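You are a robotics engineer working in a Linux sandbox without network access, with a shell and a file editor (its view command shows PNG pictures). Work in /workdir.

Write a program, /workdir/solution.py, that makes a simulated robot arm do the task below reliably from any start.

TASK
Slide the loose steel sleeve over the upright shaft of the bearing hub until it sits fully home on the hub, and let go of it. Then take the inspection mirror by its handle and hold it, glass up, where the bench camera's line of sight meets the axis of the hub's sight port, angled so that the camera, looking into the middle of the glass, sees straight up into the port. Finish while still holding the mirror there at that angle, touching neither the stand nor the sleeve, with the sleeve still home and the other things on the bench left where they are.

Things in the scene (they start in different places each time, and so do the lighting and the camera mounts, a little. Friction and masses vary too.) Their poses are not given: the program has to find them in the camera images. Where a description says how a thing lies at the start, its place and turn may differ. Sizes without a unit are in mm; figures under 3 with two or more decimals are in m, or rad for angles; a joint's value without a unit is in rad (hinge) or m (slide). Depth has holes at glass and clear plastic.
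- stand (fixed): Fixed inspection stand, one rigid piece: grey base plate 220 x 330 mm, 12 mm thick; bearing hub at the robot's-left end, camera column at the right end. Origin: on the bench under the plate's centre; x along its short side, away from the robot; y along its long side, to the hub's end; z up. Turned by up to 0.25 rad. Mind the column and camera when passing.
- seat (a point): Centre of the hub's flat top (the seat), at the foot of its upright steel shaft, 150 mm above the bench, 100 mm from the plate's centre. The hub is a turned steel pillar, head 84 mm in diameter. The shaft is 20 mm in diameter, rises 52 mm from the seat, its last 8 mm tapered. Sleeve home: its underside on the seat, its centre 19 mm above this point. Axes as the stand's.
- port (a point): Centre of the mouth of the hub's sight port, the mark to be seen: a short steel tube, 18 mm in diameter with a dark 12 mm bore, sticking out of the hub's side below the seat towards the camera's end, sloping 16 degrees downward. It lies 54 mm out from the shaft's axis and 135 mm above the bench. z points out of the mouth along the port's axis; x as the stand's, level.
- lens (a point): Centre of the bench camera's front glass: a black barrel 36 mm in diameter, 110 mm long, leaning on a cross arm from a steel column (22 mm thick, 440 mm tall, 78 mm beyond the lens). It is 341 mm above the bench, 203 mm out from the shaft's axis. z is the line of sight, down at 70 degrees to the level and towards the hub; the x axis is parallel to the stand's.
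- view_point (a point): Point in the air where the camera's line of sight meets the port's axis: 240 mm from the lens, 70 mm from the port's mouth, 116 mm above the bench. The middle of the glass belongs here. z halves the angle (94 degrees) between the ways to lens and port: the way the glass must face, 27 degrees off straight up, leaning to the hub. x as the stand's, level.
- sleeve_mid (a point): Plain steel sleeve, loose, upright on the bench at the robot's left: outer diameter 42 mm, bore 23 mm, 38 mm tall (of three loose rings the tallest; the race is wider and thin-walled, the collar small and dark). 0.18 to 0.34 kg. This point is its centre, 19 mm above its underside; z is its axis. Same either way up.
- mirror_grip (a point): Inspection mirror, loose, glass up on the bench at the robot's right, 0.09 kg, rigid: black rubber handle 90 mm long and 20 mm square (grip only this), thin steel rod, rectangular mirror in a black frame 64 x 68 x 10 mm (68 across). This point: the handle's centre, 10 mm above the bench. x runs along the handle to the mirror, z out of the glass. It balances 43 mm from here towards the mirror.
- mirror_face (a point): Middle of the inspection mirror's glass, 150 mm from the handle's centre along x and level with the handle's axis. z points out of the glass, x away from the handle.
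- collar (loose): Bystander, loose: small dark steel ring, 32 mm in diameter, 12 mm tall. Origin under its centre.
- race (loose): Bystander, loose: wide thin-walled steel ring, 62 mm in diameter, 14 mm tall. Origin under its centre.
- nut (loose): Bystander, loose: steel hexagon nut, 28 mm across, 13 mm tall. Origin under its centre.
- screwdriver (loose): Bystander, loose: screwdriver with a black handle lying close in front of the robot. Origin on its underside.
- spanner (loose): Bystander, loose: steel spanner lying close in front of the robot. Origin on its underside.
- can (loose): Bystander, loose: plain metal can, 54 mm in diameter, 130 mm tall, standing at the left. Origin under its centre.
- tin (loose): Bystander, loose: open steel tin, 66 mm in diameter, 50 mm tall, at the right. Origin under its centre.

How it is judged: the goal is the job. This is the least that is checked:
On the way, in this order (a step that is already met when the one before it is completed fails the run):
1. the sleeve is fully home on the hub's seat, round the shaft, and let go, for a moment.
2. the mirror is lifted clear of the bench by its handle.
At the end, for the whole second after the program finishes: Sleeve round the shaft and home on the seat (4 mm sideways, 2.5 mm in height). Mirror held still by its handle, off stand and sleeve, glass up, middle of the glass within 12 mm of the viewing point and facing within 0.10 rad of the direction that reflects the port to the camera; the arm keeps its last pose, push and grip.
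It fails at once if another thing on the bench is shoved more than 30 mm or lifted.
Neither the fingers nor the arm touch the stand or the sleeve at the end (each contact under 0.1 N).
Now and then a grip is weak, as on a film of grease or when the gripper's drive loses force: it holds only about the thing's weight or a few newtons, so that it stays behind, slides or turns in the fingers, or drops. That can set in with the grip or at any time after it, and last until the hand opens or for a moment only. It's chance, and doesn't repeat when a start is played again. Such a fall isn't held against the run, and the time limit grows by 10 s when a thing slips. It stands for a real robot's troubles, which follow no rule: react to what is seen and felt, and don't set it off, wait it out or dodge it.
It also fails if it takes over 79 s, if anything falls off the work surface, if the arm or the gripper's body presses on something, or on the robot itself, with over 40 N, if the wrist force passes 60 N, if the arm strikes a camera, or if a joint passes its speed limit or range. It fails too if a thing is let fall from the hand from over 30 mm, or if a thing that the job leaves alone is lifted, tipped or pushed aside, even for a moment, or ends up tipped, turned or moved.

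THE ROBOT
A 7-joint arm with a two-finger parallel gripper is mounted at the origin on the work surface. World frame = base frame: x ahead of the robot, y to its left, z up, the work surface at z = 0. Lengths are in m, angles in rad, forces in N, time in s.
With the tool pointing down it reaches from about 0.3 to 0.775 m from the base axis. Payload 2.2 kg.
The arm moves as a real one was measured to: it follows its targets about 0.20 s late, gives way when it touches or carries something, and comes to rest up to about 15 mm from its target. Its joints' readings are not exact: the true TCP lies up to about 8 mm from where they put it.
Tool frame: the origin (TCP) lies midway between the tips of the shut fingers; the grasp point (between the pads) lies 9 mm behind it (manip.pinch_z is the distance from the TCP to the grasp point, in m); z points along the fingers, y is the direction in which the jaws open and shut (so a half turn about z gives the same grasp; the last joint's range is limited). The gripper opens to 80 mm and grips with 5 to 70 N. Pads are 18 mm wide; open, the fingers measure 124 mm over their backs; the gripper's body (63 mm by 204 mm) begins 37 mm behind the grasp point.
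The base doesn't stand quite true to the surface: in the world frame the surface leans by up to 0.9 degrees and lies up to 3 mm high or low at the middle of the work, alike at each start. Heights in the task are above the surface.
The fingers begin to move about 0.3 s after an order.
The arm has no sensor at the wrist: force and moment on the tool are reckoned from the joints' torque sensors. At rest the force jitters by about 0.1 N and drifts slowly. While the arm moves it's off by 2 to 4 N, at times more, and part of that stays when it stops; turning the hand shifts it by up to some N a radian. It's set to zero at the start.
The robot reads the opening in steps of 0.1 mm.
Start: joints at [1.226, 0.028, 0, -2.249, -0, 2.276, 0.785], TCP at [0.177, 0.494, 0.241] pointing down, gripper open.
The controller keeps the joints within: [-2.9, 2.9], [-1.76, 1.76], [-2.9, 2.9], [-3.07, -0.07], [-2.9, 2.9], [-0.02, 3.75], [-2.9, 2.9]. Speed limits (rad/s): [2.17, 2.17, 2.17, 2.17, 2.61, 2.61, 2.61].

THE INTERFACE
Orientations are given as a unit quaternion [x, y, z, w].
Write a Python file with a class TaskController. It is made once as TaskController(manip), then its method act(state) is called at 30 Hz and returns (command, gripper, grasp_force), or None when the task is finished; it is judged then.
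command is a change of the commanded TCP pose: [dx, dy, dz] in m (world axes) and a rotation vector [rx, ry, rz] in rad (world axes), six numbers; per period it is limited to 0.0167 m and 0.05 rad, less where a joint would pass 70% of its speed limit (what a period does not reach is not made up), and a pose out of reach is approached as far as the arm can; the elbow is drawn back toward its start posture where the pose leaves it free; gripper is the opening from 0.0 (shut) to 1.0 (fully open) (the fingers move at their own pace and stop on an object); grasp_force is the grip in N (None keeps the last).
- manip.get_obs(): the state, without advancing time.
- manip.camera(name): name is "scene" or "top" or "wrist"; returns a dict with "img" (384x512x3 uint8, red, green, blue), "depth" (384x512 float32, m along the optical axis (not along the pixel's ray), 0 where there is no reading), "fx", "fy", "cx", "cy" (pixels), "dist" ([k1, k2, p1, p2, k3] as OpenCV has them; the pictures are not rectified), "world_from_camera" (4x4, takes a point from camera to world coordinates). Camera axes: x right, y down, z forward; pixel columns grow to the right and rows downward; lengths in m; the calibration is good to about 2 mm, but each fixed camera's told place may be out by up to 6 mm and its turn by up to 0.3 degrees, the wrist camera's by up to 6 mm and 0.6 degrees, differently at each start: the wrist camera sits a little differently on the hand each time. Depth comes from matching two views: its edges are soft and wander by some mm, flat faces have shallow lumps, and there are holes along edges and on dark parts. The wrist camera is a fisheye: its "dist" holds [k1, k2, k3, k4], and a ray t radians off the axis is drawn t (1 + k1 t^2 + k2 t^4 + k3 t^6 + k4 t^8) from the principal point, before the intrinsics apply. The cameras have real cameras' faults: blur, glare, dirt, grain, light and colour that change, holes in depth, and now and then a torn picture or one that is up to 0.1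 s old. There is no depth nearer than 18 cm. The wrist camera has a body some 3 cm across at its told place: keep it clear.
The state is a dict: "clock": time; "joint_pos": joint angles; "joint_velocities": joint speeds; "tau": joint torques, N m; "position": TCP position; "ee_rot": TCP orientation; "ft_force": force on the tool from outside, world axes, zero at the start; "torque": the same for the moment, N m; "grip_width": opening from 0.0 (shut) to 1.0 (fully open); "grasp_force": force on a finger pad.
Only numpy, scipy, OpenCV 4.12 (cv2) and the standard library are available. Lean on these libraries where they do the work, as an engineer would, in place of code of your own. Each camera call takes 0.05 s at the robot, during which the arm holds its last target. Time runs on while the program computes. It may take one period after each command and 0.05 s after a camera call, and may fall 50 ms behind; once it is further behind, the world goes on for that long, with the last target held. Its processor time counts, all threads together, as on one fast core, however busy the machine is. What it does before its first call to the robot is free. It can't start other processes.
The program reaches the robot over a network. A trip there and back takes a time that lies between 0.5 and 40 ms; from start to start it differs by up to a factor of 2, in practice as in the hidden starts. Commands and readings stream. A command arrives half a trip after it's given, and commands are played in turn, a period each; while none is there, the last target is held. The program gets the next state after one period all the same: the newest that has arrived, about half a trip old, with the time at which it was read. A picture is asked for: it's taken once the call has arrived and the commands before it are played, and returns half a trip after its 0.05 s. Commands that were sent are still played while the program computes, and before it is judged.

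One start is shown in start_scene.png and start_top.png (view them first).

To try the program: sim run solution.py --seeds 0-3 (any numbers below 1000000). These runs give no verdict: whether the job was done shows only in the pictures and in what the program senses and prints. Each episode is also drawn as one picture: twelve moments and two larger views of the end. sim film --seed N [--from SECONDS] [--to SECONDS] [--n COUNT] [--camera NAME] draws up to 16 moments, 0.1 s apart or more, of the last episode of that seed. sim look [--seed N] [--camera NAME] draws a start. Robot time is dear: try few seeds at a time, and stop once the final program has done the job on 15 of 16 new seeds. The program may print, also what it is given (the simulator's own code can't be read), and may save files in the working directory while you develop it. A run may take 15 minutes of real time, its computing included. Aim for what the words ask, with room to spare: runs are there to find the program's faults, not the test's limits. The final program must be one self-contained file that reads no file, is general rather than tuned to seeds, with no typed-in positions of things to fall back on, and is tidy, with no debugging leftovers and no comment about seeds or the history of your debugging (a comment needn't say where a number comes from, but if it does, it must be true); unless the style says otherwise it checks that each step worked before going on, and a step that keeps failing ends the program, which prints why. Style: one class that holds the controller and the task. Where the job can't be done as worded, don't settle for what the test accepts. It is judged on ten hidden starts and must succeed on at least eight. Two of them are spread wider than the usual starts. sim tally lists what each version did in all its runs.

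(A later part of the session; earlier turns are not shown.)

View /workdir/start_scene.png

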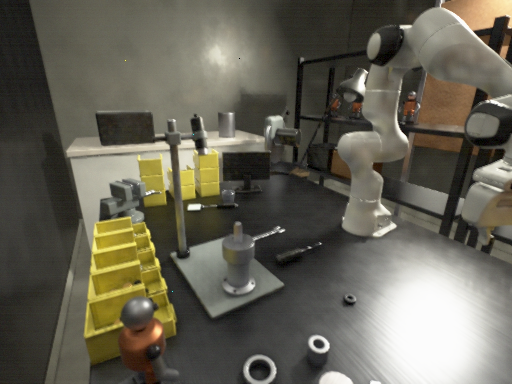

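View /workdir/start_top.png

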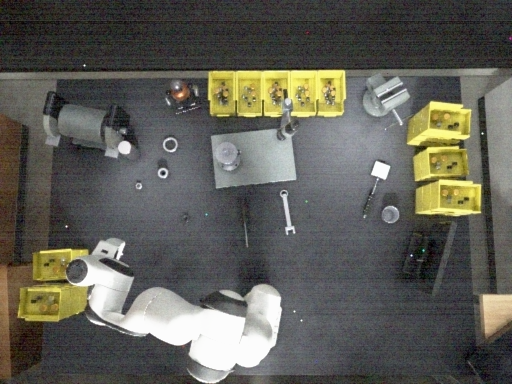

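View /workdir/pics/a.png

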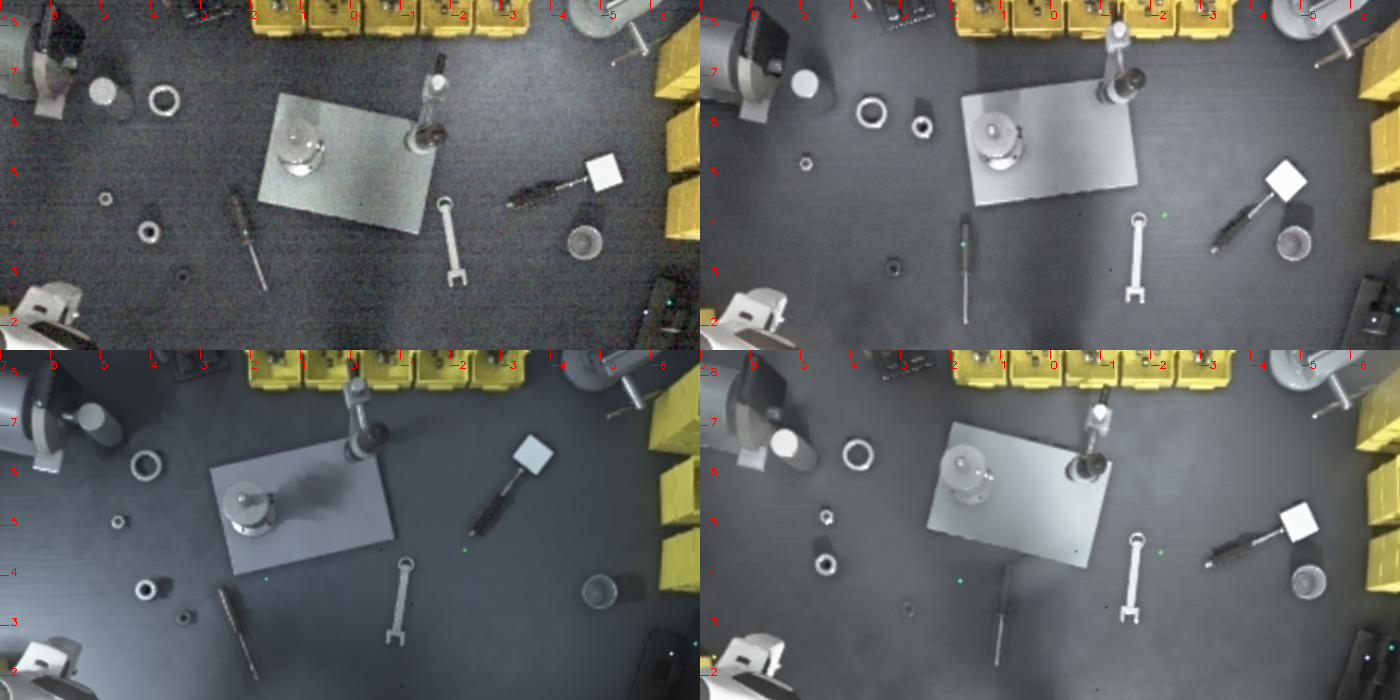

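```bash
cd /workdir; cat > dev/explore.py <<'E'
import pickle, numpy as np
from scipy.spatial.transform import Rotation as R
def down(y): return R.from_euler('z',y)*R.from_euler('x',np.pi)
class TaskController:
    def __init__(s, manip):
        s.m=manip; s.g=None; s.log=[]; s.pics=[]; s.grip=1.; s.f=40
    def act(s, st):
        s.st=st
        if s.g is None:
            s.p=st['position'].copy(); s.r=R.from_quat(st['ee_rot']); s.g=s.run()
        try: c=next(s.g)
        except StopIteration:
            pickle.dump((s.log,s.pics),open('/workdir/data/explore.pkl','wb')); return None
        s.log.append(dict(st,cp=s.p.copy(),cr=s.r.as_quat(),g=s.grip))
        return c,s.grip,s.f
    def step(s,p,r):
        c=np.r_[p-s.p,(r*s.r.inv()).as_rotvec()]; s.p=np.array(p,float); s.r=r; yield c
    def wait(s,t):
        for i in range(int(t*30)): yield np.zeros(6)
    def move(s,p,r=None,T=None,w=.8):
        p=np.array(p,float); r=s.r if r is None else r; p0,r0=s.p,s.r; rv=(r*r0.inv()).as_rotvec()
        T=T or max(.5,np.linalg.norm(p-p0)/.2,np.linalg.norm(rv)/.6); n=int(T*30)
        for i in range(1,n+1):
            u=i/n;u=u*u*(3-2*u); yield from s.step(p0+u*(p-p0),R.from_rotvec(u*rv)*r0)
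        yield from s.wait(w)
    def pic(s,tag,cams=('wrist',)):
        for c in cams: s.pics.append(dict(s.m.camera(c),tag=tag,cam=c,st=s.st))
    def run(s):
        s.pic('start',('top','scene','wrist'))
        yield from s.move([.40,.38,.22],down(.6)); s.pic('survey')
        yield from s.move([.37,.41,.10],down(.2)); s.pic('above')
        yield from s.move([.37,.41,.028]); s.pic('at')
        s.grip=0; yield from s.wait(1.2); s.pic('gripped')
        yield from s.move([.37,.41,.28]); s.pic('lifted')
        yield from s.move([.52,.195,.28]); s.pic('hubhigh')
        yield from s.move([.52,.195,.24]); s.pic('hub',('wrist','scene'))
        for d in ([1,0,0],[0,1,0],[-1,0,0],[0,0,1]):
            for k in range(4): yield from s.move(s.p+np.array(d)*.002,T=.1,w=.4)
        yield from s.move([.37,.41,.28],w=0)
        yield from s.move([.37,.41,.03]); s.grip=1; yield from s.wait(1)
        yield from s.move([.37,.41,.28],w=0)
        yield from s.move([.36,.06,.26],down(.2)); s.pic('stand')
        yield from s.move([.36,-.2,.26],down(-.4),w=0)
        yield from s.move([.535,-.29,.14],down(-.62)); s.pic('mirror')
        yield from s.move([.535,-.29,.06]); s.pic('mirrorlow')
        yield from s.move([.535,-.29,.008]); s.pic('mirrorat')
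        s.grip=0; yield from s.wait(1.2); s.pic('mgripped')
        yield from s.move([.535,-.29,.15]); s.pic('mlift')
        yield from s.move([.33,-.15,.17],down(0),w=0)
        rr=R.from_euler('z',.2)*R.from_euler('x',-.47)*down(0)
        yield from s.move([.36,.04,.13],rr,w=0)
        yield from s.move([.42,.05,.115],rr); s.pic('final',('wrist','scene','top'))
E
time sim run dev/explore.py --seeds 1; ls pics
```

```text
seed 1: ran (42.0 s)
  peaks (forces smoothed over 0.04 s; joint_speed as a share of its limit): {'wrist_N': 13.17, 'joint_speed': 0.69}
seed 1 drawn, picture: /workdir/pics/film_5_1.png
1 run
a.png
film_5_1.png
look_1.png
look_2.png
look_3.png
look_4.png
look_5.png

real	0m43.080s
user	0m0.024s
sys	0m0.009s
```

```bash
cd /workdir; cat > dev/v3.py <<'E'
import pickle,numpy as np,cv2
from scipy.spatial.transform import Rotation as R
np.set_printoptions(precision=1,suppress=True,linewidth=200)
log,pics=pickle.load(open('data/explore.pkl','rb'))
ims=[]
for p in pics[3:]:
    im=p['img'][...,::-1].copy();cv2.putText(im,p['tag'],(5,15),0,.5,(0,0,255));ims.append(im)
while len(ims)%9: ims.append(ims[0]*0)
for k in range(len(ims)//9):
    cv2.imwrite(f'pics/e{k}.png',np.vstack([np.hstack(ims[9*k+3*j:9*k+3*j+3]) for j in range(3)]))
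for l in log[::5]:
    print('%.2f'%l['clock'],l['cp']*1e3,(l['position']-l['cp'])*1e3,(R.from_quat(l['ee_rot'])*R.from_quat(l['cr']).inv()).as_rotvec()*1e3,l['ft_force'],l['torque']*10,'%.1f %.1f'%(l['grip_width']*80,l['grasp_force']))
E
python3 dev/v3.py
```

View /workdir/pics/e0.png

View /workdir/pics/e1.png

View /workdir/pics/film_5_1.png

```text
0.00 [177.9 493.7 240.6] [-0.5  0.2  0. ] [-0.   0.   1.3] [0. 0. 0.] [ 0.  -0.1  0. ] 80.0 0.0
0.33 [193.1 485.9 239.2] [-15.6   8.    1.5] [-0.1  0.  43.9] [-0.2  0.1 -0. ] [0.1 0.2 0.1] 80.0 0.0
0.50 [224.7 469.7 236.3] [-40.3  20.9   3.7] [ -1.8   0.6 116.3] [-2.   1.7  0.6] [1.2 1.2 1.1] 80.0 0.0
0.67 [266.3 448.4 232.4] [-55.2  28.8   5.1] [ -7.3   2.9 165.1] [-0.2  2.  -0.4] [1.  0.5 0.4] 80.0 0.0
0.83 [311.1 425.5 228.3] [-59.   29.7   6.8] [-11.2   4.9 185.7] [-1.1  2.  -0.3] [0.6 0.5 1.6] 80.0 0.0
1.00 [352.7 404.2 224.4] [-55.7  24.7   6.9] [-11.4   3.4 181.4] [-2.2  1.4  1.6] [ 1.2 -0.6  2.1] 80.0 0.0
1.17 [384.3 388.  221.5] [-46.4  14.1   4.8] [-13.3   0.8 152.9] [-1.   0.3  0.1] [ 0.2 -0.6  1. ] 80.0 0.0
1.33 [399.5 380.2 220. ] [-28.    2.1   3. ] [-13.6  -0.   97.6] [-1.7 -0.5  2.2] [ 0.3 -1.7  0.7] 80.0 0.0
1.50 [400. 380. 220.] [-7.7 -7.8  0.7] [-13.3  -0.5  39.6] [-2.5 -0.9  1.5] [-0.  -1.2  0.6] 80.0 0.0
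1.67 [400. 380. 220.] [-2.1 -8.9 -1. ] [-14.6  -1.   22.2] [-2.3 -0.2  1. ] [ 0.3 -0.6  0.6] 80.0 0.0
1.83 [400. 380. 220.] [-3.2 -6.6 -1.2] [-14.3  -0.9  19.7] [-2.9 -0.6  0.8] [0.4 0.  0.1] 80.0 0.0
2.00 [400. 380. 220.] [-3.8 -5.6 -1. ] [-13.2  -0.5  18.9] [-2.5 -0.8  1.2] [ 0.4 -0.4 -0.1] 80.0 0.0
2.17 [400. 380. 220.] [-3.6 -5.7 -1.1] [-12.4   0.3  17.9] [-2.7 -0.8  0.8] [0.2 0.  0. ] 80.0 0.0
2.39 [394.9 385.1 199.4] [  1.6 -11.   19.4] [-11.5   1.7  84.7] [-2.5 -0.6  1. ] [ 0.3 -0.2  0.3] 80.0 0.0
2.56 [383.8 396.2 155.3] [ 11.8 -18.6  57.2] [-10.4  -0.3 188.2] [-2.8 -0.2  2.4] [ 0.1 -0.5  0.8] 80.0 0.0
2.73 [373.4 406.6 113.7] [ 15.  -19.6  67. ] [ -7.9  -1.6 211.2] [-3.9  0.3  0.6] [0.4 1.1 1.1] 80.0 0.0
2.89 [370. 410. 100.] [  6.1 -12.7  33.4] [-12.4   3.2 124. ] [-5.3  0.4  0.2] [0.6 0.6 0. ] 80.0 0.0
3.06 [370. 410. 100.] [-2.7 -6.9 -0.1] [-21.2   6.5  48.4] [-4.7  1.2  0.2] [ 1.1 -0.3  0.4] 80.0 0.0
3.23 [370. 410. 100.] [-3.5 -6.4 -6.4] [-22.4   5.4  27. ] [-4.6  1.   1.1] [0.4 0.2 0.7] 80.0 0.0
3.39 [370. 410. 100.] [-1.9 -4.5 -4.7] [-18.8   2.1  21. ] [-5.4  1.   0.6] [0.9 0.8 0.3] 80.0 0.0
3.56 [370. 410. 100.] [-1.3 -4.3 -4.3] [-17.5   1.7  18.5] [-5.2  1.3  0.3] [0.8 0.9 0.6] 80.0 0.0
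3.79 [370.  410.   96.5] [-1.5 -4.2 -0.9] [-16.    3.8  16.4] [-5.2  1.6 -0.1] [0.9 1.3 0.8] 80.0 0.0
3.96 [370.  410.   67.6] [-1.6 -4.  27.8] [-14.9   4.8  15.7] [-5.3  1.6  0.5] [0.7 1.1 0.8] 80.0 0.0
4.12 [370.  410.   35.5] [-1.3 -3.4 49.8] [-10.7   1.2  16.2] [-4.7  1.6  1.1] [0.9 1.1 0.9] 80.0 0.0
4.29 [370. 410.  28.] [-3.3 -5.9 26.8] [-13.8   0.5  17.2] [-5.4  1.9  0.6] [0.9 0.6 1.1] 80.0 0.0
4.46 [370. 410.  28.] [-5.5 -9.   1.2] [-20.9   4.4  17.8] [-6.  -0.2 -1.6] [ 0.3  1.8 -0.5] 80.0 0.0
4.62 [370. 410.  28.] [-4.2 -7.5 -3.2] [-19.7   4.4  17.4] [-5.9 -0.7 -0.9] [ 0.3  1.9 -1. ] 80.0 0.0
4.79 [370. 410.  28.] [-2.3 -5.2 -1.5] [-14.7   1.9  16.7] [-5.9 -0.  -0.7] [ 0.6  2.  -0.6] 80.0 0.0
4.96 [370. 410.  28.] [-2.2 -4.8 -1.2] [-13.1   2.3  15.7] [-5.9 -0.5 -0.7] [ 0.3  1.8 -0.9] 80.0 0.0
5.19 [370. 410.  28.] [-2.4 -4.6 -1.3] [-12.    3.7  14.3] [-5.8 -0.3 -0.2] [ 0.4  1.5 -0.7] 80.0 0.0
5.36 [370. 410.  28.] [-2.4 -4.6 -1.3] [-11.5   4.4  13.6] [-5.7 -0.2 -0.1] [ 0.3  1.5 -0.7] 80.0 0.0
5.53 [370. 410.  28.] [-2.6 -4.5 -1.3] [-10.8   5.2  12.7] [-5.6 -0.3  0. ] [ 0.3  1.3 -0.6] 74.5 0.0
5.69 [370. 410.  28.] [-2.7 -4.4 -1.4] [-10.1   6.   11.8] [-5.8 -0.3  0. ] [ 0.3  1.3 -0.8] 58.6 0.0
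5.86 [370. 410.  28.] [-2.  -4.9 -1.4] [-9.8  6.3 10. ] [-5.9 -1.2  1. ] [-1.6  0.8 -0.9] 42.0 0.4
6.03 [370. 410.  28.] [-2.  -4.9 -1.3] [-9.1  6.9  9.2] [-6.3 -0.9  1.5] [-2.2  1.1 -0.7] 40.4 39.9
6.19 [370. 410.  28.] [-1.9 -4.9 -1.3] [-8.6  7.3  8.4] [-6.4 -0.9  1.7] [-2.4  1.2 -0.8] 40.4 39.9
6.42 [370.  410.   30.1] [-1.9 -4.8 -3.4] [-7.8  8.   7.3] [-6.6 -0.9  1.8] [-2.6  1.2 -0.6] 40.4 39.9
6.58 [370.  410.   51.6] [ -1.9  -4.7 -24.9] [-7.2  8.2  6.7] [-6.2 -0.4 -1. ] [-0.8  0.9 -0.5] 40.4 39.8
6.75 [370.  410.   90.3] [ -1.4  -2.6 -59.8] [-3.   5.8  7.1] [-6.2 -0.3 -4.4] [ 0.4  1.8 -0.7] 40.4 39.8
6.92 [370.  410.  138.7] [  0.6   1.1 -84.1] [-0.6  6.2  7.7] [-4.5  0.9 -5.4] [0.6 1.8 0.3] 40.4 39.8
7.08 [370.  410.  189.3] [  2.8   5.3 -88.5] [3.1 7.7 8.5] [-4.2 -0.6 -4.6] [ 0.3  2.  -1.2] 40.4 39.8
7.25 [370.  410.  234.7] [  3.2   6.7 -78.5] [7.1 8.6 9.2] [-5.7  0.2 -3.7] [ 0.3  2.2 -0.5] 40.4 39.8
7.42 [370.  410.  267.4] [  2.    5.5 -59.5] [10.2  9.1  9.8] [-5.7 -0.1 -2.4] [-0.   1.6 -0.6] 40.4 39.8
7.58 [370. 410. 280.] [  0.3   3.4 -32.1] [12.7  8.8 10.1] [-5.2  0.6 -1.9] [0.  1.4 0.1] 40.4 39.8
7.75 [370. 410. 280.] [ -0.9   1.7 -10.6] [14.6  7.9 10. ] [-3.2 -0.1 -1. ] [-0.2  0.5 -0.1] 40.4 39.8
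7.92 [370. 410. 280.] [-1.5  0.6 -7.9] [12.5  9.2  9.8] [-3.4  0.1 -2.5] [-0.2  0.3 -0.1] 40.4 39.8
8.08 [370. 410. 280.] [-1.7  0.3 -8.1] [11.1 10.1  9.8] [-3.   0.1 -1.8] [-0.2 -0.3 -0.1] 40.4 39.8
8.25 [370. 410. 280.] [-1.7  0.3 -8.1] [10.9 10.2  9.8] [-3.   0.2 -1.9] [ 0.1 -0.3 -0. ] 40.4 39.8
8.42 [370.3 409.6 280. ] [-2.   0.7 -8.1] [10.9 10.2  9.8] [-3.   0.1 -1.8] [ 0.  -0.3 -0.1] 40.4 39.8
8.64 [379.6 396.3 280. ] [-11.1  13.8  -8.1] [10.7 10.2  9.4] [-3.5  0.5 -1.8] [ 0.3  0.  -0.1] 40.4 39.8
8.81 [399.1 368.3 280. ] [-25.5  36.8  -8.2] [ 8.2  8.8 -0.6] [-5.2  1.9 -1.3] [1.2 0.7 0.4] 40.4 39.8
8.97 [425.  331.1 280. ] [-33.8  55.4  -9.5] [  3.4   7.8 -12.7] [-6.6  2.9 -2.8] [2.  2.2 0.9] 40.4 39.8
9.14 [453.6 290.1 280. ] [-34.4  61.4 -11.3] [ -0.7   9.6 -18.7] [-5.2  0.3 -1.7] [ 0.5  0.2 -0.9] 40.4 39.8
9.31 [481.1 250.7 280. ] [-31.3  57.5 -11.1] [ -1.6   9.3 -22.4] [-5.4  2.9 -3.2] [0.9 1.2 1.8] 40.4 39.8
9.47 [503.7 218.4 280. ] [-26.9  46.2 -10.7] [ -1.9   7.8 -23.5] [-3.8 -0.  -3. ] [-0.1  0.3 -0.2] 40.4 39.8
9.64 [517.5 198.6 280. ] [-21.1  27.5 -10.4] [ -2.3   6.8 -22.7] [-4.6  0.5 -2.1] [-0.7 -0.2  0.6] 40.4 39.8
9.81 [520. 195. 280.] [-10.6   5.2  -8.4] [ -0.9   2.3 -21. ] [-6.3 -0.2 -1.4] [-1.2  0.1  0.2] 40.4 39.8
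9.97 [520. 195. 280.] [-5.  -3.9 -7.3] [ -0.4  -0.6 -19.4] [-6.7 -0.1 -3.4] [-0.6  1.7 -0.3] 40.4 39.8
10.14 [520. 195. 280.] [-5.  -2.4 -7.8] [ -0.8  -0.2 -15.5] [-6.  -0.3 -2.7] [-0.1  1.3 -0.9] 40.4 39.8
10.31 [520. 195. 280.] [-5.6 -0.3 -8.2] [ -0.7   0.5 -11.6] [-5.4 -0.6 -3.1] [ 0.   1.5 -1.1] 40.4 39.8
10.47 [520. 195. 280.] [-5.5 -0.3 -8.2] [ -0.2   0.7 -11.8] [-5.2 -0.6 -2.8] [-0.2  1.2 -1. ] 40.4 39.8
10.71 [520.  195.  275.8] [-5.3 -0.7 -4. ] [  0.5   0.9 -12.6] [-5.1 -0.4 -3. ] [-0.   1.3 -0.9] 40.4 39.8
10.88 [520. 195. 258.] [-5.4 -0.7 12.8] [  0.    2.6 -12.6] [-4.6 -0.2 -2.1] [-0.   0.8 -0.6] 40.4 39.8
11.04 [520.  195.  241.9] [-5.3 -0.8 20.3] [ -5.5  11.4 -12.6] [-4.2  0.8 -2. ] [0.4 0.8 0.3] 40.4 39.8
11.21 [520. 195. 240.] [-4.1 -0.8  4.7] [-11.   15.5 -12.7] [-4.4 -0.5 -2.6] [ 0.1  0.3 -0.9] 40.4 39.8
11.38 [520. 195. 240.] [-3.5 -0.7 -6.7] [-15.   20.6 -12.5] [-3.8 -0.4 -3.1] [ 0.1  0.1 -0.8] 40.4 39.8
11.54 [520. 195. 240.] [-3.1 -0.5 -7.8] [-14.2  20.1 -12.5] [-4.  -0.8 -2.5] [ 0.   0.1 -1. ] 40.4 39.8
11.71 [520. 195. 240.] [-3.  -0.5 -7.8] [-13.3  19.9 -12.7] [-4.  -0.9 -2.4] [-0.   0.3 -1.1] 40.4 39.8
11.88 [520. 195. 240.] [-3.  -0.4 -7.8] [-12.5  20.1 -12.7] [-4.  -1.  -2.6] [-0.   0.3 -1.2] 40.4 39.8
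12.16 [522. 195. 240.] [-5.  -0.3 -7.9] [-11.5  20.5 -12.7] [-3.8 -1.2 -2.5] [-0.2  0.3 -1.5] 40.4 39.8
12.32 [522. 195. 240.] [-4.8 -0.5 -7.8] [-10.9  20.1 -13.3] [-4.  -1.2 -2.3] [-0.1  0.2 -1.4] 40.4 39.8
12.49 [522. 195. 240.] [-4.6 -0.7 -7.8] [-10.3  20.1 -13.8] [-4.2 -1.1 -2.1] [-0.2  0.1 -1.3] 40.4 39.8
12.66 [524. 195. 240.] [-6.6 -0.7 -7.9] [ -9.7  20.3 -13.8] [-4.3 -0.9 -2. ] [-0.1 -0.  -1.2] 40.4 39.8
12.82 [524. 195. 240.] [-6.4 -0.9 -7.8] [ -9.   20.  -14.3] [-4.4 -0.8 -2. ] [-0.1  0.1 -1.2] 40.4 39.8
12.99 [524. 195. 240.] [-6.3 -1.1 -7.9] [ -8.4  20.  -14.9] [-4.2 -0.9 -2.1] [-0.1  0.1 -1.2] 40.4 39.8
13.16 [526. 195. 240.] [-8.3 -1.  -7.9] [ -7.9  20.2 -14.9] [-4.4 -1.  -2.1] [-0.2  0.1 -1.3] 40.4 39.8
13.32 [526. 195. 240.] [-8.  -1.2 -7.7] [ -7.2  19.8 -15.4] [-4.2 -0.7 -2.2] [-0.1  0.  -1. ] 40.4 39.8
13.49 [526. 195. 240.] [-7.7 -1.4 -7.4] [ -6.6  19.3 -16. ] [-4.2 -0.6 -1.9] [-0.2 -0.2 -0.9] 40.4 39.8
13.66 [528. 195. 240.] [-9.6 -1.3 -7.4] [ -6.1  19.5 -16. ] [-4.2 -0.7 -2. ] [-0.2 -0.  -1. ] 40.4 39.8
13.82 [528. 195. 240.] [-9.  -1.3 -6.8] [ -5.3  18.3 -16.4] [-3.9 -0.3 -2.7] [-0.1  0.4 -0.6] 40.4 39.8
13.99 [528. 195. 240.] [-8.4 -1.4 -6.3] [ -4.5  17.3 -16.9] [-4.2 -0.2 -3. ] [-0.   0.9 -0.6] 40.4 39.8
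14.16 [528. 197. 240.] [-8.4 -3.4 -6.3] [ -4.2  17.5 -16.9] [-4.3 -0.1 -3. ] [-0.   0.8 -0.6] 40.4 39.8
14.32 [528. 197. 240.] [-8.4 -2.3 -6.4] [ -3.7  17.5 -15.1] [-4.5 -0.3 -2.9] [ 0.   0.9 -0.8] 40.4 39.8
14.49 [528. 197. 240.] [-8.5 -1.2 -6.4] [ -3.4  17.5 -13.3] [-4.8 -0.4 -3. ] [ 0.   1.2 -0.9] 40.4 39.8
14.66 [528. 199. 240.] [-8.4 -3.2 -6.5] [ -3.1  17.6 -13.4] [-4.8 -0.4 -3.2] [-0.   1.2 -0.8] 40.4 39.8
14.82 [528. 199. 240.] [-8.3 -2.4 -6.4] [ -2.7  17.4 -12.1] [-4.6 -0.4 -3. ] [-0.   1.  -0.8] 40.4 39.8
14.99 [528. 199. 240.] [-8.3 -1.4 -6.5] [ -2.4  17.4 -10.4] [-4.9 -0.2 -3.1] [ 0.   1.2 -0.8] 40.4 39.8
15.16 [528. 201. 240.] [-8.3 -3.3 -6.5] [ -2.2  17.5 -10.4] [-5.  -0.5 -3.1] [-0.1  1.  -0.9] 40.4 39.8
15.32 [528. 201. 240.] [-8.2 -2.4 -6.5] [-1.8 17.2 -9. ] [-4.9 -0.5 -3.5] [ 0.   1.4 -1. ] 40.4 39.8
15.49 [528. 201. 240.] [-8.2 -1.4 -6.5] [-1.5 17.2 -7.4] [-4.7 -0.7 -3.2] [-0.1  1.1 -1.1] 40.4 39.8
15.66 [528. 203. 240.] [-8.2 -3.4 -6.6] [-1.3 17.3 -7.4] [-4.8 -0.8 -3.4] [-0.2  1.4 -1.1] 40.4 39.8
15.82 [528. 203. 240.] [-8.1 -2.5 -6.5] [-1. 17. -6.] [-5.1 -0.5 -3.7] [-0.   1.5 -1. ] 40.4 39.8
15.99 [528. 203. 240.] [-8.1 -1.5 -6.5] [-0.7 17.  -4.4] [-5.7 -0.7 -3.6] [-0.1  1.8 -1.1] 40.4 39.8
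16.16 [526. 203. 240.] [-6.1 -1.5 -6.6] [-0.6 17.1 -4.4] [-5.7 -0.8 -3.5] [-0.2  1.6 -1.3] 40.4 39.8
16.32 [526. 203. 240.] [-6.1 -1.3 -6.6] [-0.5 17.2 -4. ] [-5.8 -0.7 -3.5] [-0.2  1.7 -1.1] 40.4 39.8
16.49 [526. 203. 240.] [-6.3 -1.  -6.6] [-0.3 17.2 -3.4] [-5.9 -0.9 -3.4] [-0.1  1.5 -1.4] 40.4 39.8
16.66 [524. 203. 240.] [-4.3 -1.  -6.6] [-0.2 17.3 -3.4] [-5.9 -0.8 -3.4] [-0.1  1.6 -1.2] 40.4 39.8
16.82 [524. 203. 240.] [-4.4 -0.7 -6.6] [-0.1 17.3 -2.9] [-6.  -1.  -3.4] [-0.2  1.6 -1.4] 40.4 39.8
16.99 [524. 203. 240.] [-4.5 -0.3 -6.6] [ 0.  17.4 -2.2] [-6.  -0.9 -3.3] [-0.3  1.6 -1.3] 40.4 39.8
17.16 [522. 203. 240.] [-2.5 -0.3 -6.6] [ 0.1 17.4 -2.2] [-6.  -0.9 -3.2] [-0.2  1.5 -1.2] 40.4 39.8
17.32 [522. 203. 240.] [-2.6 -0.  -6.6] [ 0.3 17.5 -1.7] [-6.  -0.9 -3.4] [-0.3  1.6 -1.4] 40.4 39.8
17.49 [522. 203. 240.] [-2.8  0.3 -6.6] [ 0.3 17.5 -1.1] [-5.7 -0.9 -3.3] [-0.2  1.5 -1.3] 40.4 39.8
17.66 [520. 203. 240.] [-0.8  0.3 -6.6] [ 0.4 17.5 -1.1] [-5.9 -1.  -3.4] [-0.2  1.6 -1.4] 40.4 39.8
17.82 [520. 203. 240.] [-0.9  0.6 -6.6] [ 0.5 17.6 -0.5] [-5.8 -0.5 -3.1] [-0.1  1.3 -0.9] 40.4 39.8
17.99 [520. 203. 240.] [-1.   0.9 -6.6] [ 0.6 17.6  0.1] [-5.9 -0.6 -3.1] [-0.2  1.4 -1. ] 40.4 39.8
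18.16 [520. 203. 242.] [-1.   0.9 -8.6] [ 0.7 17.6  0.1] [-5.8 -0.7 -3. ] [-0.2  1.3 -1.1] 40.4 39.8
18.32 [520. 203. 242.] [-1.   0.9 -8.6] [ 0.7 17.7 -0. ] [-5.9 -0.7 -2.9] [-0.2  1.3 -1.2] 40.4 39.8
18.49 [520. 203. 242.] [-1.   0.9 -8.6] [ 0.8 17.7 -0. ] [-5.9 -0.7 -2.9] [-0.3  1.2 -1.1] 40.4 39.8
18.66 [520. 203. 244.] [ -1.    0.9 -10.6] [ 0.8 17.7  0. ] [-5.8 -0.8 -2.9] [-0.2  1.3 -1.2] 40.4 39.8
18.82 [520. 203. 244.] [ -1.    0.9 -10.6] [ 0.8 17.7  0. ] [-5.8 -0.8 -2.9] [-0.2  1.2 -1.2] 40.4 39.8
18.99 [520. 203. 244.] [ -1.    0.9 -10.6] [ 0.9 17.7  0. ] [-5.8 -0.8 -2.9] [-0.3  1.2 -1.3] 40.4 39.8
19.16 [520. 203. 246.] [ -1.    0.9 -12.6] [ 0.9 17.7  0. ] [-5.8 -0.9 -2.9] [-0.3  1.2 -1.3] 40.4 39.8
19.32 [520. 203. 246.] [ -1.    1.  -12.5] [ 1.  17.6  0.1] [-5.7 -0.9 -3.1] [-0.2  1.2 -1.2] 40.4 39.8
19.49 [520. 203. 246.] [ -1.    1.  -12.2] [ 1.2 17.2  0.1] [-5.5 -1.  -3.1] [-0.4  1.3 -1.4] 40.4 39.8
19.66 [520. 203. 248.] [ -0.9   1.  -14.2] [ 1.3 17.   0.1] [-5.7 -1.  -3.1] [-0.3  1.4 -1.4] 40.4 39.8
19.82 [520. 203. 248.] [ -0.8   1.1 -13.4] [ 1.9 15.8  0.1] [-5.7 -1.3 -3.5] [-0.4  1.7 -1.5] 40.4 39.8
19.99 [520. 203. 248.] [ -0.7   1.1 -12.4] [ 2.6 14.2  0.1] [-5.7 -1.3 -3.7] [-0.4  1.9 -1.6] 40.4 39.8
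20.16 [515.4 209.4 249. ] [  4.   -5.2 -13.2] [ 2.7 13.9  0.1] [-5.8 -1.3 -3.9] [-0.4  2.1 -1.6] 40.4 39.8
20.32 [498.7 232.3 252.5] [ 19.6 -25.5 -16.4] [ 3.5 13.6  4.2] [-5.  -2.3 -4.6] [-1.5  1.9 -1.7] 40.4 39.8
20.49 [473.9 266.6 257.8] [ 37.7 -43.6 -19.1] [ 7.7 11.   6.8] [-3.5 -3.  -4.2] [-2.   0.7 -1.9] 40.4 39.8
20.66 [445.  306.5 264. ] [ 46.7 -50.  -20.7] [10.8 11.9  9.3] [-2.8 -3.8 -2.3] [-1.8 -0.9 -2.7] 40.4 39.8
20.82 [416.1 346.4 270.2] [ 45.6 -47.1 -20.2] [12.2 13.6 13. ] [-4.3 -1.5 -2.7] [-0.5  0.5 -1.6] 40.4 39.8
20.99 [391.3 380.7 275.5] [ 37.6 -39.5 -18.3] [13.1 14.2 15.2] [-2.8  0.4 -2.6] [ 0.5  0.4 -0.4] 40.4 39.8
21.16 [374.6 403.6 279. ] [ 23.2 -28.2 -17.1] [13.4 14.5 15.5] [-3.1 -0.4 -3.9] [ 0.4  1.9 -1. ] 40.4 39.8
21.32 [370.  410.  279.5] [  5.4 -10.3 -13.8] [12.4 13.9 15.2] [-4.3  1.  -2.7] [ 1.   1.3 -0.2] 40.4 39.8
21.49 [370.  410.  262.4] [-4.   0.4  6.1] [12.3 12.  14. ] [-5.1  1.2 -1.6] [ 1.4  0.8 -0.1] 40.4 39.8
21.66 [370.  410.  226.8] [-4.3 -0.3 37.9] [ 6.7 15.5 11.1] [-5.   0.5 -0.1] [ 0.1  0.1 -0.1] 40.4 39.8
21.82 [370.  410.  180.2] [-2.6 -2.7 61.5] [ 1.9 18.8  7.9] [-4.   1.4  0.7] [ 0.4 -1.1  0.8] 40.4 39.8
21.99 [370.  410.  129.8] [-2.6 -3.9 68.3] [-1.  20.6  6.6] [-5.3 -0.  -3.2] [ 0.5  1.5 -0.5] 40.4 39.8
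22.16 [370.  410.   83.2] [-3.8 -4.9 63.6] [-3.7 22.9  6.2] [-4.2  0.6 -2.2] [ 0.4 -0.1 -0. ] 40.4 39.8
22.32 [370.  410.   47.6] [-4.8 -5.9 49.9] [-5.3 24.8  5.5] [-3.8  0.6 -2. ] [ 0.6 -0.7 -0. ] 40.4 39.8
22.49 [370.  410.   30.5] [-7.2 -8.5 25.4] [-6.5 26.8  5. ] [-4.6  0.1 -1.8] [ 0.2 -0.9 -0.1] 40.4 39.8
22.66 [370. 410.  30.] [-8.7 -9.7 -0.4] [-8.2 29.2  4.8] [-5.3  1.1 -2.2] [ 0.5 -0.5  0.7] 40.4 39.8
22.82 [370. 410.  30.] [-6.2 -6.6 -2. ] [-4.5 23.   5.8] [-4.2  0.8 -1.7] [ 0.8 -0.2  0.1] 40.4 39.9
22.99 [370. 410.  30.] [-5.5 -6.2 -2.3] [-5.5 21.   6.6] [-4.5  1.1 -1.6] [ 0.6 -0.2  0.5] 40.4 39.9
23.16 [370. 410.  30.] [-5.4 -6.6 -2.9] [-7.6 20.3  7. ] [-4.6  1.5 -1.2] [ 0.8 -0.4  0.9] 40.4 39.9
23.32 [370. 410.  30.] [-5.3 -6.7 -3. ] [-8.9 19.   7.6] [-4.6  1.6 -1.3] [ 0.8 -0.5  0.9] 40.4 39.9
23.49 [370. 410.  30.] [-5.1 -6.8 -3.1] [-10.1  17.7   8.3] [-4.5  1.7 -1.1] [ 0.9 -0.5  0.9] 40.4 39.9
23.66 [370. 410.  30.] [-5.  -6.8 -3.1] [-11.2  16.5   9. ] [-4.4  1.7 -1.3] [ 0.9 -0.5  1.1] 40.4 39.9
23.82 [370. 410.  30.] [-3.7 -5.7 -2.1] [-9.7 13.2  9.5] [-3.9  1.   1.2] [ 0.5 -0.3  0.5] 51.8 0.0
23.99 [370. 410.  30.] [-2.7 -4.7 -1.3] [-8.8 10.4 10.1] [-4.2  1.3  0.6] [0.7 0.3 0.6] 68.2 0.0
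24.16 [370. 410.  30.] [-2.5 -4.7 -1.3] [-9.6  9.3 10.6] [-4.5  1.1  0.6] [0.6 0.4 0.5] 79.3 0.0
24.32 [370. 410.  30.] [-2.5 -4.8 -1.4] [-10.6   8.4  11. ] [-4.5  1.2  0.7] [0.6 0.4 0.5] 80.0 0.0
24.49 [370.  410.   42.5] [ -2.4  -4.9 -13.9] [-11.3   7.7  11.1] [-4.6  1.3  0.5] [0.6 0.6 0.7] 80.0 0.0
24.66 [370.  410.   74.9] [ -1.1  -3.3 -44. ] [-7.3  4.4  9.4] [-4.3  1.2 -0.8] [0.5 0.9 0.7] 80.0 0.0
24.82 [370. 410. 120.] [  2.4   0.  -71.4] [-1.  -2.9  5.7] [-4.9  1.1 -1.8] [0.6 1.6 0.5] 80.0 0.0
24.99 [370.  410.  170.2] [  6.2   2.7 -82.2] [-2.3 -7.5 -0. ] [-3.5  0.4 -1.8] [ 0.5  1.6 -0. ] 80.0 0.0
25.16 [370.  410.  218.2] [  7.9   3.9 -77.6] [ -3.9 -12.3  -6.1] [-4.   1.2  0. ] [0.6 1.  0.4] 80.0 0.0
25.32 [370.  410.  256.5] [  7.2   3.2 -62.4] [ -4.7 -16.4 -10. ] [-4.   1.1  0.3] [0.5 1.3 0.5] 80.0 0.0
25.49 [370.  410.  277.9] [  5.2   1.5 -38.7] [ -4.3 -19.3 -11.3] [-4.3  0.7 -0.4] [0.5 2.2 0.2] 80.0 0.0
25.66 [369.9 406.6 279.8] [  3.5   3.4 -11.2] [ -3.2 -21.5 -11.5] [-4.1  0.4 -0.2] [ 0.4  2.3 -0.1] 80.0 0.0
25.82 [369.4 387.7 278.7] [ 3.2 20.6 -1.3] [ -3.8 -21.3 -10.7] [-3.8  1.8 -0.2] [1.  1.9 1.1] 80.0 0.0
25.99 [368.4 355.3 276.9] [ 6.5 44.5 -2.2] [-11.3 -15.8  -9.4] [-2.9  1.9  0.5] [1.5 0.3 0.6] 80.0 0.0
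26.16 [367.2 313.2 274.5] [ 9.4 61.9 -4.2] [-24.7  -4.8  -9. ] [-6.4  2.2 -0.6] [1.8 1.7 0.5] 80.0 0.0
26.32 [365.9 265.2 271.7] [12.  70.7 -2.9] [-33.6   7.5 -11.5] [-3.   2.1 -0.3] [1.6 0.7 1. ] 80.0 0.0
26.49 [364.4 214.8 268.8] [13.5 73.7 -0.8] [-30.6  18.4 -16.7] [-4.9  1.2 -1.3] [1.1 1.8 0.2] 80.0 0.0
26.66 [363.  166.  266.1] [13.1 71.6  0.2] [-21.6  28.4 -22.4] [-4.   0.4  1.4] [ 0.4 -0.7 -0.2] 80.0 0.0
26.82 [361.8 122.4 263.6] [12.  63.5  0.4] [-18.1  31.4 -24.5] [-4.6  0.9  1.2] [ 0.3 -0.4  0.4] 80.0 0.0
26.99 [360.8  87.8 261.6] [ 9.7 50.9  0.2] [-14.5  31.8 -24.8] [-4.9  1.2 -1.3] [0.4 1.9 0.7] 80.0 0.0
27.16 [360.2  65.9 260.3] [ 6.8 34.4 -0.2] [ -9.6  30.3 -24.1] [-4.  -1.3 -0.2] [-0.6  0.6 -0.9] 80.0 0.0
27.32 [360.  60. 260.] [ 3.8 14.2 -0.9] [ -4.7  28.  -22.9] [-4.4 -0.2 -0.8] [-0.5  1.3  0.1] 80.0 0.0
27.49 [360.  60. 260.] [ 1.7  3.  -1.2] [ -0.3  25.3 -21.3] [-4.8  0.2 -1.3] [-0.1  1.8  0.1] 80.0 0.0
27.66 [360.  60. 260.] [ 1.1  1.2 -1.5] [ -1.2  22.9 -17.6] [-4.9  0.9 -1. ] [0.4 1.6 0.3] 80.0 0.0
27.82 [360.  60. 260.] [ 0.9  1.4 -1.4] [ -7.3  20.3 -13.6] [-4.8  1.2 -0.5] [0.5 1.3 0.4] 80.0 0.0
27.99 [360.  60. 260.] [ 1.   0.7 -1.2] [-13.4  17.9 -11. ] [-4.6  1.7 -0.8] [0.8 1.4 0.8] 80.0 0.0
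28.22 [360.  58. 260.] [ 1.   1.5 -1. ] [-18.9  15.8  -4.4] [-4.1  1.5 -1. ] [0.8 1.5 0.8] 80.0 0.0
28.38 [360.   37.9 260. ] [ 0.9 20.6 -1. ] [-19.7  16.   39.6] [-3.9  1.2 -0.6] [1.1 1.1 0.2] 80.0 0.0
28.55 [360.    1.3 260. ] [ 1.8 45.8 -1.8] [-19.4  18.9  93.2] [-4.8  1.7 -0.7] [1.6 1.4 0.2] 80.0 0.0
28.72 [360.  -45.1 260. ] [ 3.1 63.7 -2.4] [-12.1  21.6 127.8] [-5.   3.  -1.5] [1.9 2.  0.9] 80.0 0.0
28.88 [360.  -94.9 260. ] [ 2.7 70.  -2.7] [  1.2  21.4 140.6] [-4.6  2.9 -0.8] [1.3 1.5 1. ] 80.0 0.0
29.05 [ 360.  -141.3  260. ] [-1.7 67.5 -3. ] [  9.3  14.2 135.3] [-4.2  3.  -0.6] [0.5 1.  0.8] 80.0 0.0
29.22 [ 360.  -177.9  260. ] [-5.6 58.  -0.4] [ 14.3   1.4 110.2] [-6.6  2.3 -0.5] [ 0.1  1.8 -0.8] 80.0 0.0
29.38 [ 360. -198.  260.] [-7.2 39.   1.2] [13.2 -4.4 65.3] [-7.8  1.8  0.8] [-0.7  1.5 -2.3] 80.0 0.0
29.55 [ 363.8 -202.   257.4] [-11.2  15.8   3.3] [ 5.4  0.2 17. ] [-5.9  2.7  1.2] [-0.8  0.6 -1. ] 80.0 0.0
29.72 [ 384.5 -212.6  243.2] [-29.6  15.   15.1] [-1.5  4.7 22.2] [-7.6  2.1  0.9] [-0.3  1.7 -2.4] 80.0 0.0
29.88 [ 417.2 -229.4  220.8] [-49.9  26.2  31.6] [-3.2 -5.3 44.5] [-8.4  2.3  0.1] [ 0.9  2.7 -3.1] 80.0 0.0
30.05 [ 455.2 -249.   194.7] [-63.   34.6  44. ] [ -2.1 -15.3  55.3] [-10.3   2.3   1.9] [-0.1  2.2 -4.5] 80.0 0.0
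30.22 [ 491.9 -267.8  169.6] [-65.6  36.2  47.9] [ -2.5 -15.3  54.8] [-7.5  5.3 -1. ] [ 2.2  2.7 -1.5] 80.0 0.0
30.38 [ 520.6 -282.6  149.9] [-57.1  31.4  41.4] [-4.7 -6.9 48.4] [-7.2  5.1  0.9] [ 0.7  1.1 -2.1] 80.0 0.0
30.55 [ 534.6 -289.8  140.3] [-38.3  20.9  24.7] [-5.6  3.8 39.1] [-7.1  4.  -0.2] [ 0.7  1.  -2.8] 80.0 0.0
30.72 [ 535. -290.  140.] [-16.7   8.3   4.9] [-7.7 10.6 26.4] [-7.3  4.4 -0.5] [ 0.7  0.8 -2.8] 80.0 0.0
30.88 [ 535. -290.  140.] [-7.8  2.9 -3.6] [-8.9 12.7 21. ] [-6.9  3.8  0.2] [ 0.4  0.8 -2.7] 80.0 0.0
31.05 [ 535. -290.  140.] [-4.9  1.9 -3.2] [-6.9  7.3 17.8] [-7.4  3.6 -0.3] [ 1.1  1.6 -3. ] 80.0 0.0
31.22 [ 535. -290.  140.] [-3.7  1.8 -2.6] [-3.6  3.3 15.3] [-7.7  3.7 -0.2] [ 1.2  1.8 -3.1] 80.0 0.0
31.38 [ 535. -290.  140.] [-3.3  2.3 -2.8] [ 0.5  1.3 13.1] [-7.6  3.  -0.3] [ 0.8  1.8 -3.5] 80.0 0.0
31.62 [ 535.  -290.   119.3] [-3.   2.8 17.5] [ 5.3 -0.9 10.6] [-8.2  2.8  0.1] [ 0.4  1.8 -4. ] 80.0 0.0
31.78 [ 535.  -290.    80.7] [-3.3  3.5 50.3] [ 9.2  1.2 10.3] [-8.3  3.1  1.4] [ 0.7  2.1 -4. ] 80.0 0.0
31.95 [ 535. -290.   60.] [-3.6  3.2 43.2] [ 6.8  4.2 10.8] [-7.4  4.8  0.8] [ 0.8  1.3 -2.6] 80.0 0.0
32.12 [ 535. -290.   60.] [-7.1  4.4  7.2] [ 6.2 13.7 11.5] [-7.7  2.9 -1.6] [ 0.6  1.6 -3.6] 80.0 0.0
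32.28 [ 535. -290.   60.] [-7.8  4.8 -5.9] [ 8.  16.7 11.4] [-8.2  2.6 -0.1] [-0.1  1.4 -4.1] 80.0 0.0
32.45 [ 535. -290.   60.] [-4.7  3.5 -3.8] [ 7.8  9.5 10.1] [-8.7  3.4  0.8] [ 0.1  1.4 -4.1] 80.0 0.0
32.62 [ 535. -290.   60.] [-3.2  3.  -2.9] [8.9 5.7 8.7] [-9.5  3.3  0.4] [ 0.4  1.9 -4.6] 80.0 0.0
32.78 [ 535.  -290.    59.3] [-3.3  3.1 -2.4] [9.6 5.7 8.3] [-9.6  3.3  0.4] [ 0.3  2.  -4.7] 80.0 0.0
33.02 [ 535.  -290.    41.7] [-3.3  3.1 15.1] [10.2  6.1  8.1] [-9.6  3.1  0.6] [ 0.2  1.9 -4.8] 80.0 0.0
33.18 [ 535.  -290.    17.1] [-3.6  3.6 34.9] [11.2  5.3  7.9] [-9.   3.   3.1] [-0.8  1.  -4.6] 80.0 0.0
33.35 [ 535. -290.    8.] [-6.1  4.8 24.2] [11.2  6.8  7.7] [-8.4  2.9  1.3] [-0.3  1.3 -4.1] 80.0 0.0
33.52 [ 535. -290.    8.] [-8.2  5.5  3.3] [11.6 11.7  8. ] [-9.3  3.6 -0.4] [ 0.4  1.9 -4.2] 80.0 0.0
33.68 [ 535. -290.    8.] [-7.   4.9 -2.3] [11.  12.1  8.2] [-9.3  3.  -0.1] [ 0.4  2.  -4.7] 80.0 0.0
33.85 [ 535. -290.    8.] [-4.8  3.8 -0.8] [8.9 7.9 8.1] [-9.3  3.5 -0.4] [ 1.   2.3 -4.5] 80.0 0.0
34.02 [ 535. -290.    8.] [-4.2  3.4 -0.4] [8.4 6.9 8. ] [-9.4  3.4 -0.7] [ 1.1  2.3 -4.5] 80.0 0.0
34.24 [ 535. -290.    8.] [-4.2  3.4 -0.5] [8.6 7.2 8. ] [-9.3  3.4 -0.6] [ 1.1  2.4 -4.4] 80.0 0.0
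34.41 [ 535. -290.    8.] [-4.3  3.4 -0.5] [8.7 7.3 7.9] [-9.4  3.3 -0.5] [ 1.   2.4 -4.6] 80.0 0.0
34.58 [ 535. -290.    8.] [-4.3  3.5 -0.5] [8.7 7.4 8. ] [-9.4  3.3 -0.3] [ 0.9  2.3 -4.6] 77.2 0.0
34.74 [ 535. -290.    8.] [-4.3  3.5 -0.6] [8.7 7.5 8. ] [-9.4  3.3 -0.4] [ 0.9  2.3 -4.5] 61.9 0.0
34.91 [ 535. -290.    8.] [-4.3  3.5 -0.6] [8.8 7.6 8. ] [-9.3  3.2 -0.3] [ 0.9  2.3 -4.6] 45.4 0.0
35.08 [ 535. -290.    8.] [-4.3  3.5 -0.6] [8.8 7.7 8. ] [-9.4  3.2 -0.4] [ 0.8  2.3 -4.6] 28.9 0.0
35.24 [ 535. -290.    8.] [-4.3  3.5 -0.6] [8.8 7.7 8.2] [-9.5  3.4  0. ] [ 1.1  2.6 -4.3] 19.3 39.9
35.41 [ 535.  -290.     8.9] [-4.3  3.5 -1.6] [8.8 7.8 8.5] [-10.    3.6   1. ] [ 1.8  3.7 -4.5] 19.3 39.9
35.63 [ 535.  -290.    36.2] [ -4.2   3.5 -28.7] [8.7 7.6 8.5] [-9.5  3.3 -1. ] [ 1.1  2.5 -4.5] 19.3 39.9
35.80 [ 535.  -290.    84.1] [ -1.1   1.7 -70. ] [3.7 0.1 8.4] [-9.7  3.7 -2.4] [ 0.9  2.5 -4.5] 19.3 39.9
35.97 [ 535.  -290.   129.7] [  4.9  -0.7 -82.5] [ 2.6 -5.4  8.9] [-8.1  3.9 -1.7] [ 1.   2.  -3.3] 19.3 39.9
36.13 [ 535. -290.  150.] [  9.8  -2.5 -49.7] [  3.4 -11.4   9.2] [-7.7  2.7 -1.7] [ 1.6  2.6 -3.9] 19.3 39.9
36.30 [ 535. -290.  150.] [10.2 -2.7 -8.1] [  2.9 -17.4   9. ] [-8.6  4.   0.9] [ 1.2  2.3 -3.8] 19.3 39.9
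36.47 [ 535. -290.  150.] [ 7.4 -1.7  0.6] [  3.3 -16.3   8.7] [-7.9  2.8 -0.2] [ 0.9  2.4 -3.6] 19.3 39.9
36.63 [ 535. -290.  150.] [ 3.5 -0.  -3.4] [ 7.1 -7.4  8.7] [-7.   2.7 -1.6] [ 1.   2.2 -3.2] 19.3 39.9
36.80 [ 535. -290.  150.] [ 2.6  0.5 -4.3] [ 8.1 -5.2  8.8] [-6.8  2.3 -1. ] [ 0.6  1.9 -3.3] 19.3 39.9
36.97 [ 534.6 -289.7  150. ] [ 3.1  0.3 -4.4] [ 8.1 -5.2  7.5] [-6.8  2.2 -0.9] [ 0.4  1.8 -3.4] 19.3 39.9
37.19 [ 520.6 -280.1  151.4] [17.  -9.2 -5.9] [  8.2  -4.7 -34.3] [-6.7  2.  -0.7] [ 0.3  1.5 -3.5] 19.3 39.9
37.36 [ 491.4 -260.2  154.3] [ 40.7 -24.8 -11.8] [  10.5    6.8 -111.2] [-5.7  2.  -1.2] [ 0.2  1.1 -3.1] 19.3 39.9
37.52 [ 453.2 -234.1  158. ] [ 61.  -36.9 -17.4] [  14.3   18.  -166.3] [-5.4  1.9 -1.4] [-0.   0.6 -2.9] 19.3 39.9
37.69 [ 411.8 -205.9  162. ] [ 71.8 -42.9 -18.9] [  18.3   23.4 -191. ] [-6.1  1.7 -2. ] [ 0.4  1.5 -2.6] 19.3 39.9
37.86 [ 373.6 -179.8  165.7] [ 71.2 -41.4 -17.3] [  21.3   28.1 -187.1] [-6.9  2.4 -1.9] [ 0.9  2.3 -1.8] 19.3 39.9
38.02 [ 344.4 -159.9  168.6] [ 58.5 -34.1 -14.5] [  20.8   33.3 -156. ] [-5.8  1.5 -1.3] [ 0.5  1.9 -1.2] 19.3 39.9
38.19 [ 330.4 -150.3  170. ] [ 35.2 -21.3 -11. ] [ 18.   36.2 -99.8] [-5.2  1.  -1. ] [ 0.1  1.6 -1. ] 19.3 39.9
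38.36 [ 331.6 -140.2  167.9] [  9.5 -15.8  -5. ] [ 38.1  34.9 -50.8] [-3.7 -0.9 -1.5] [ 0.1  2.1 -1.8] 19.3 39.9
38.52 [ 336.9 -106.5  160.8] [ -3.4 -40.3   4.1] [108.2  30.4 -58.7] [-5.1 -2.  -0.5] [-1.2  1.8 -1.9] 19.3 39.9
38.69 [344.2 -59.9 151. ] [ -6.6 -63.8   9.3] [163.2  36.2 -63.6] [-5.2 -1.2  0.8] [-0.9  0.3 -1. ] 19.3 39.9
38.86 [351.8 -12.2 141. ] [ -6.1 -65.9  10.8] [173.5  45.  -62.6] [-4.7 -0.5 -0.8] [ 2.1  0.8 -0.9] 19.3 39.9
39.02 [357.6  25.  133.2] [ -7.8 -49.9  11.2] [138.5  36.8 -44.4] [-5.4  1.9  1.7] [ 5.  -0.6 -0.3] 19.3 39.9
39.19 [360.  40. 130.] [-12.  -21.9   5.3] [71.8 14.3 -8.1] [-5.3  4.   0.8] [7.9 0.8 1. ] 19.3 39.9
39.36 [375.6  42.6 126.1] [-25.8  -3.9   4.4] [17.8  1.  13.4] [-5.6  3.4 -0.1] [8.7 1.9 0.7] 19.3 39.9
39.52 [404.4  47.4 118.9] [-44.2  -5.2  11.1] [ 1.  -5.8 18.7] [-6.8  2.6  1.2] [7.4 1.5 0.8] 19.3 39.9
39.69 [420.  50. 115.] [-36.2  -5.   14.3] [ -5.9 -15.   22.2] [-6.3  2.6  1.2] [7.4 1.1 1.1] 19.3 39.9
39.86 [420.  50. 115.] [-12.9  -2.7   8.4] [ 6.9 -8.7 14.5] [-6.8  2.   0.6] [7.5 0.5 0.9] 19.3 39.9
40.02 [420.  50. 115.] [-5.5 -1.6  0.2] [20.4  7.6  5.8] [-5.5  2.3  0.5] [7.4 0.7 1.3] 19.3 39.9
40.19 [420.  50. 115.] [-5.  -0.3 -3. ] [22.5 13.6  5. ] [-5.8  2.1  1.4] [7.2 0.3 0.7] 19.3 39.9
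40.36 [420.  50. 115.] [-4.9  0.6 -3.3] [19.7 13.2  7.5] [-6.4  2.2  1.1] [7.3 0.9 0.8] 19.3 39.9
```

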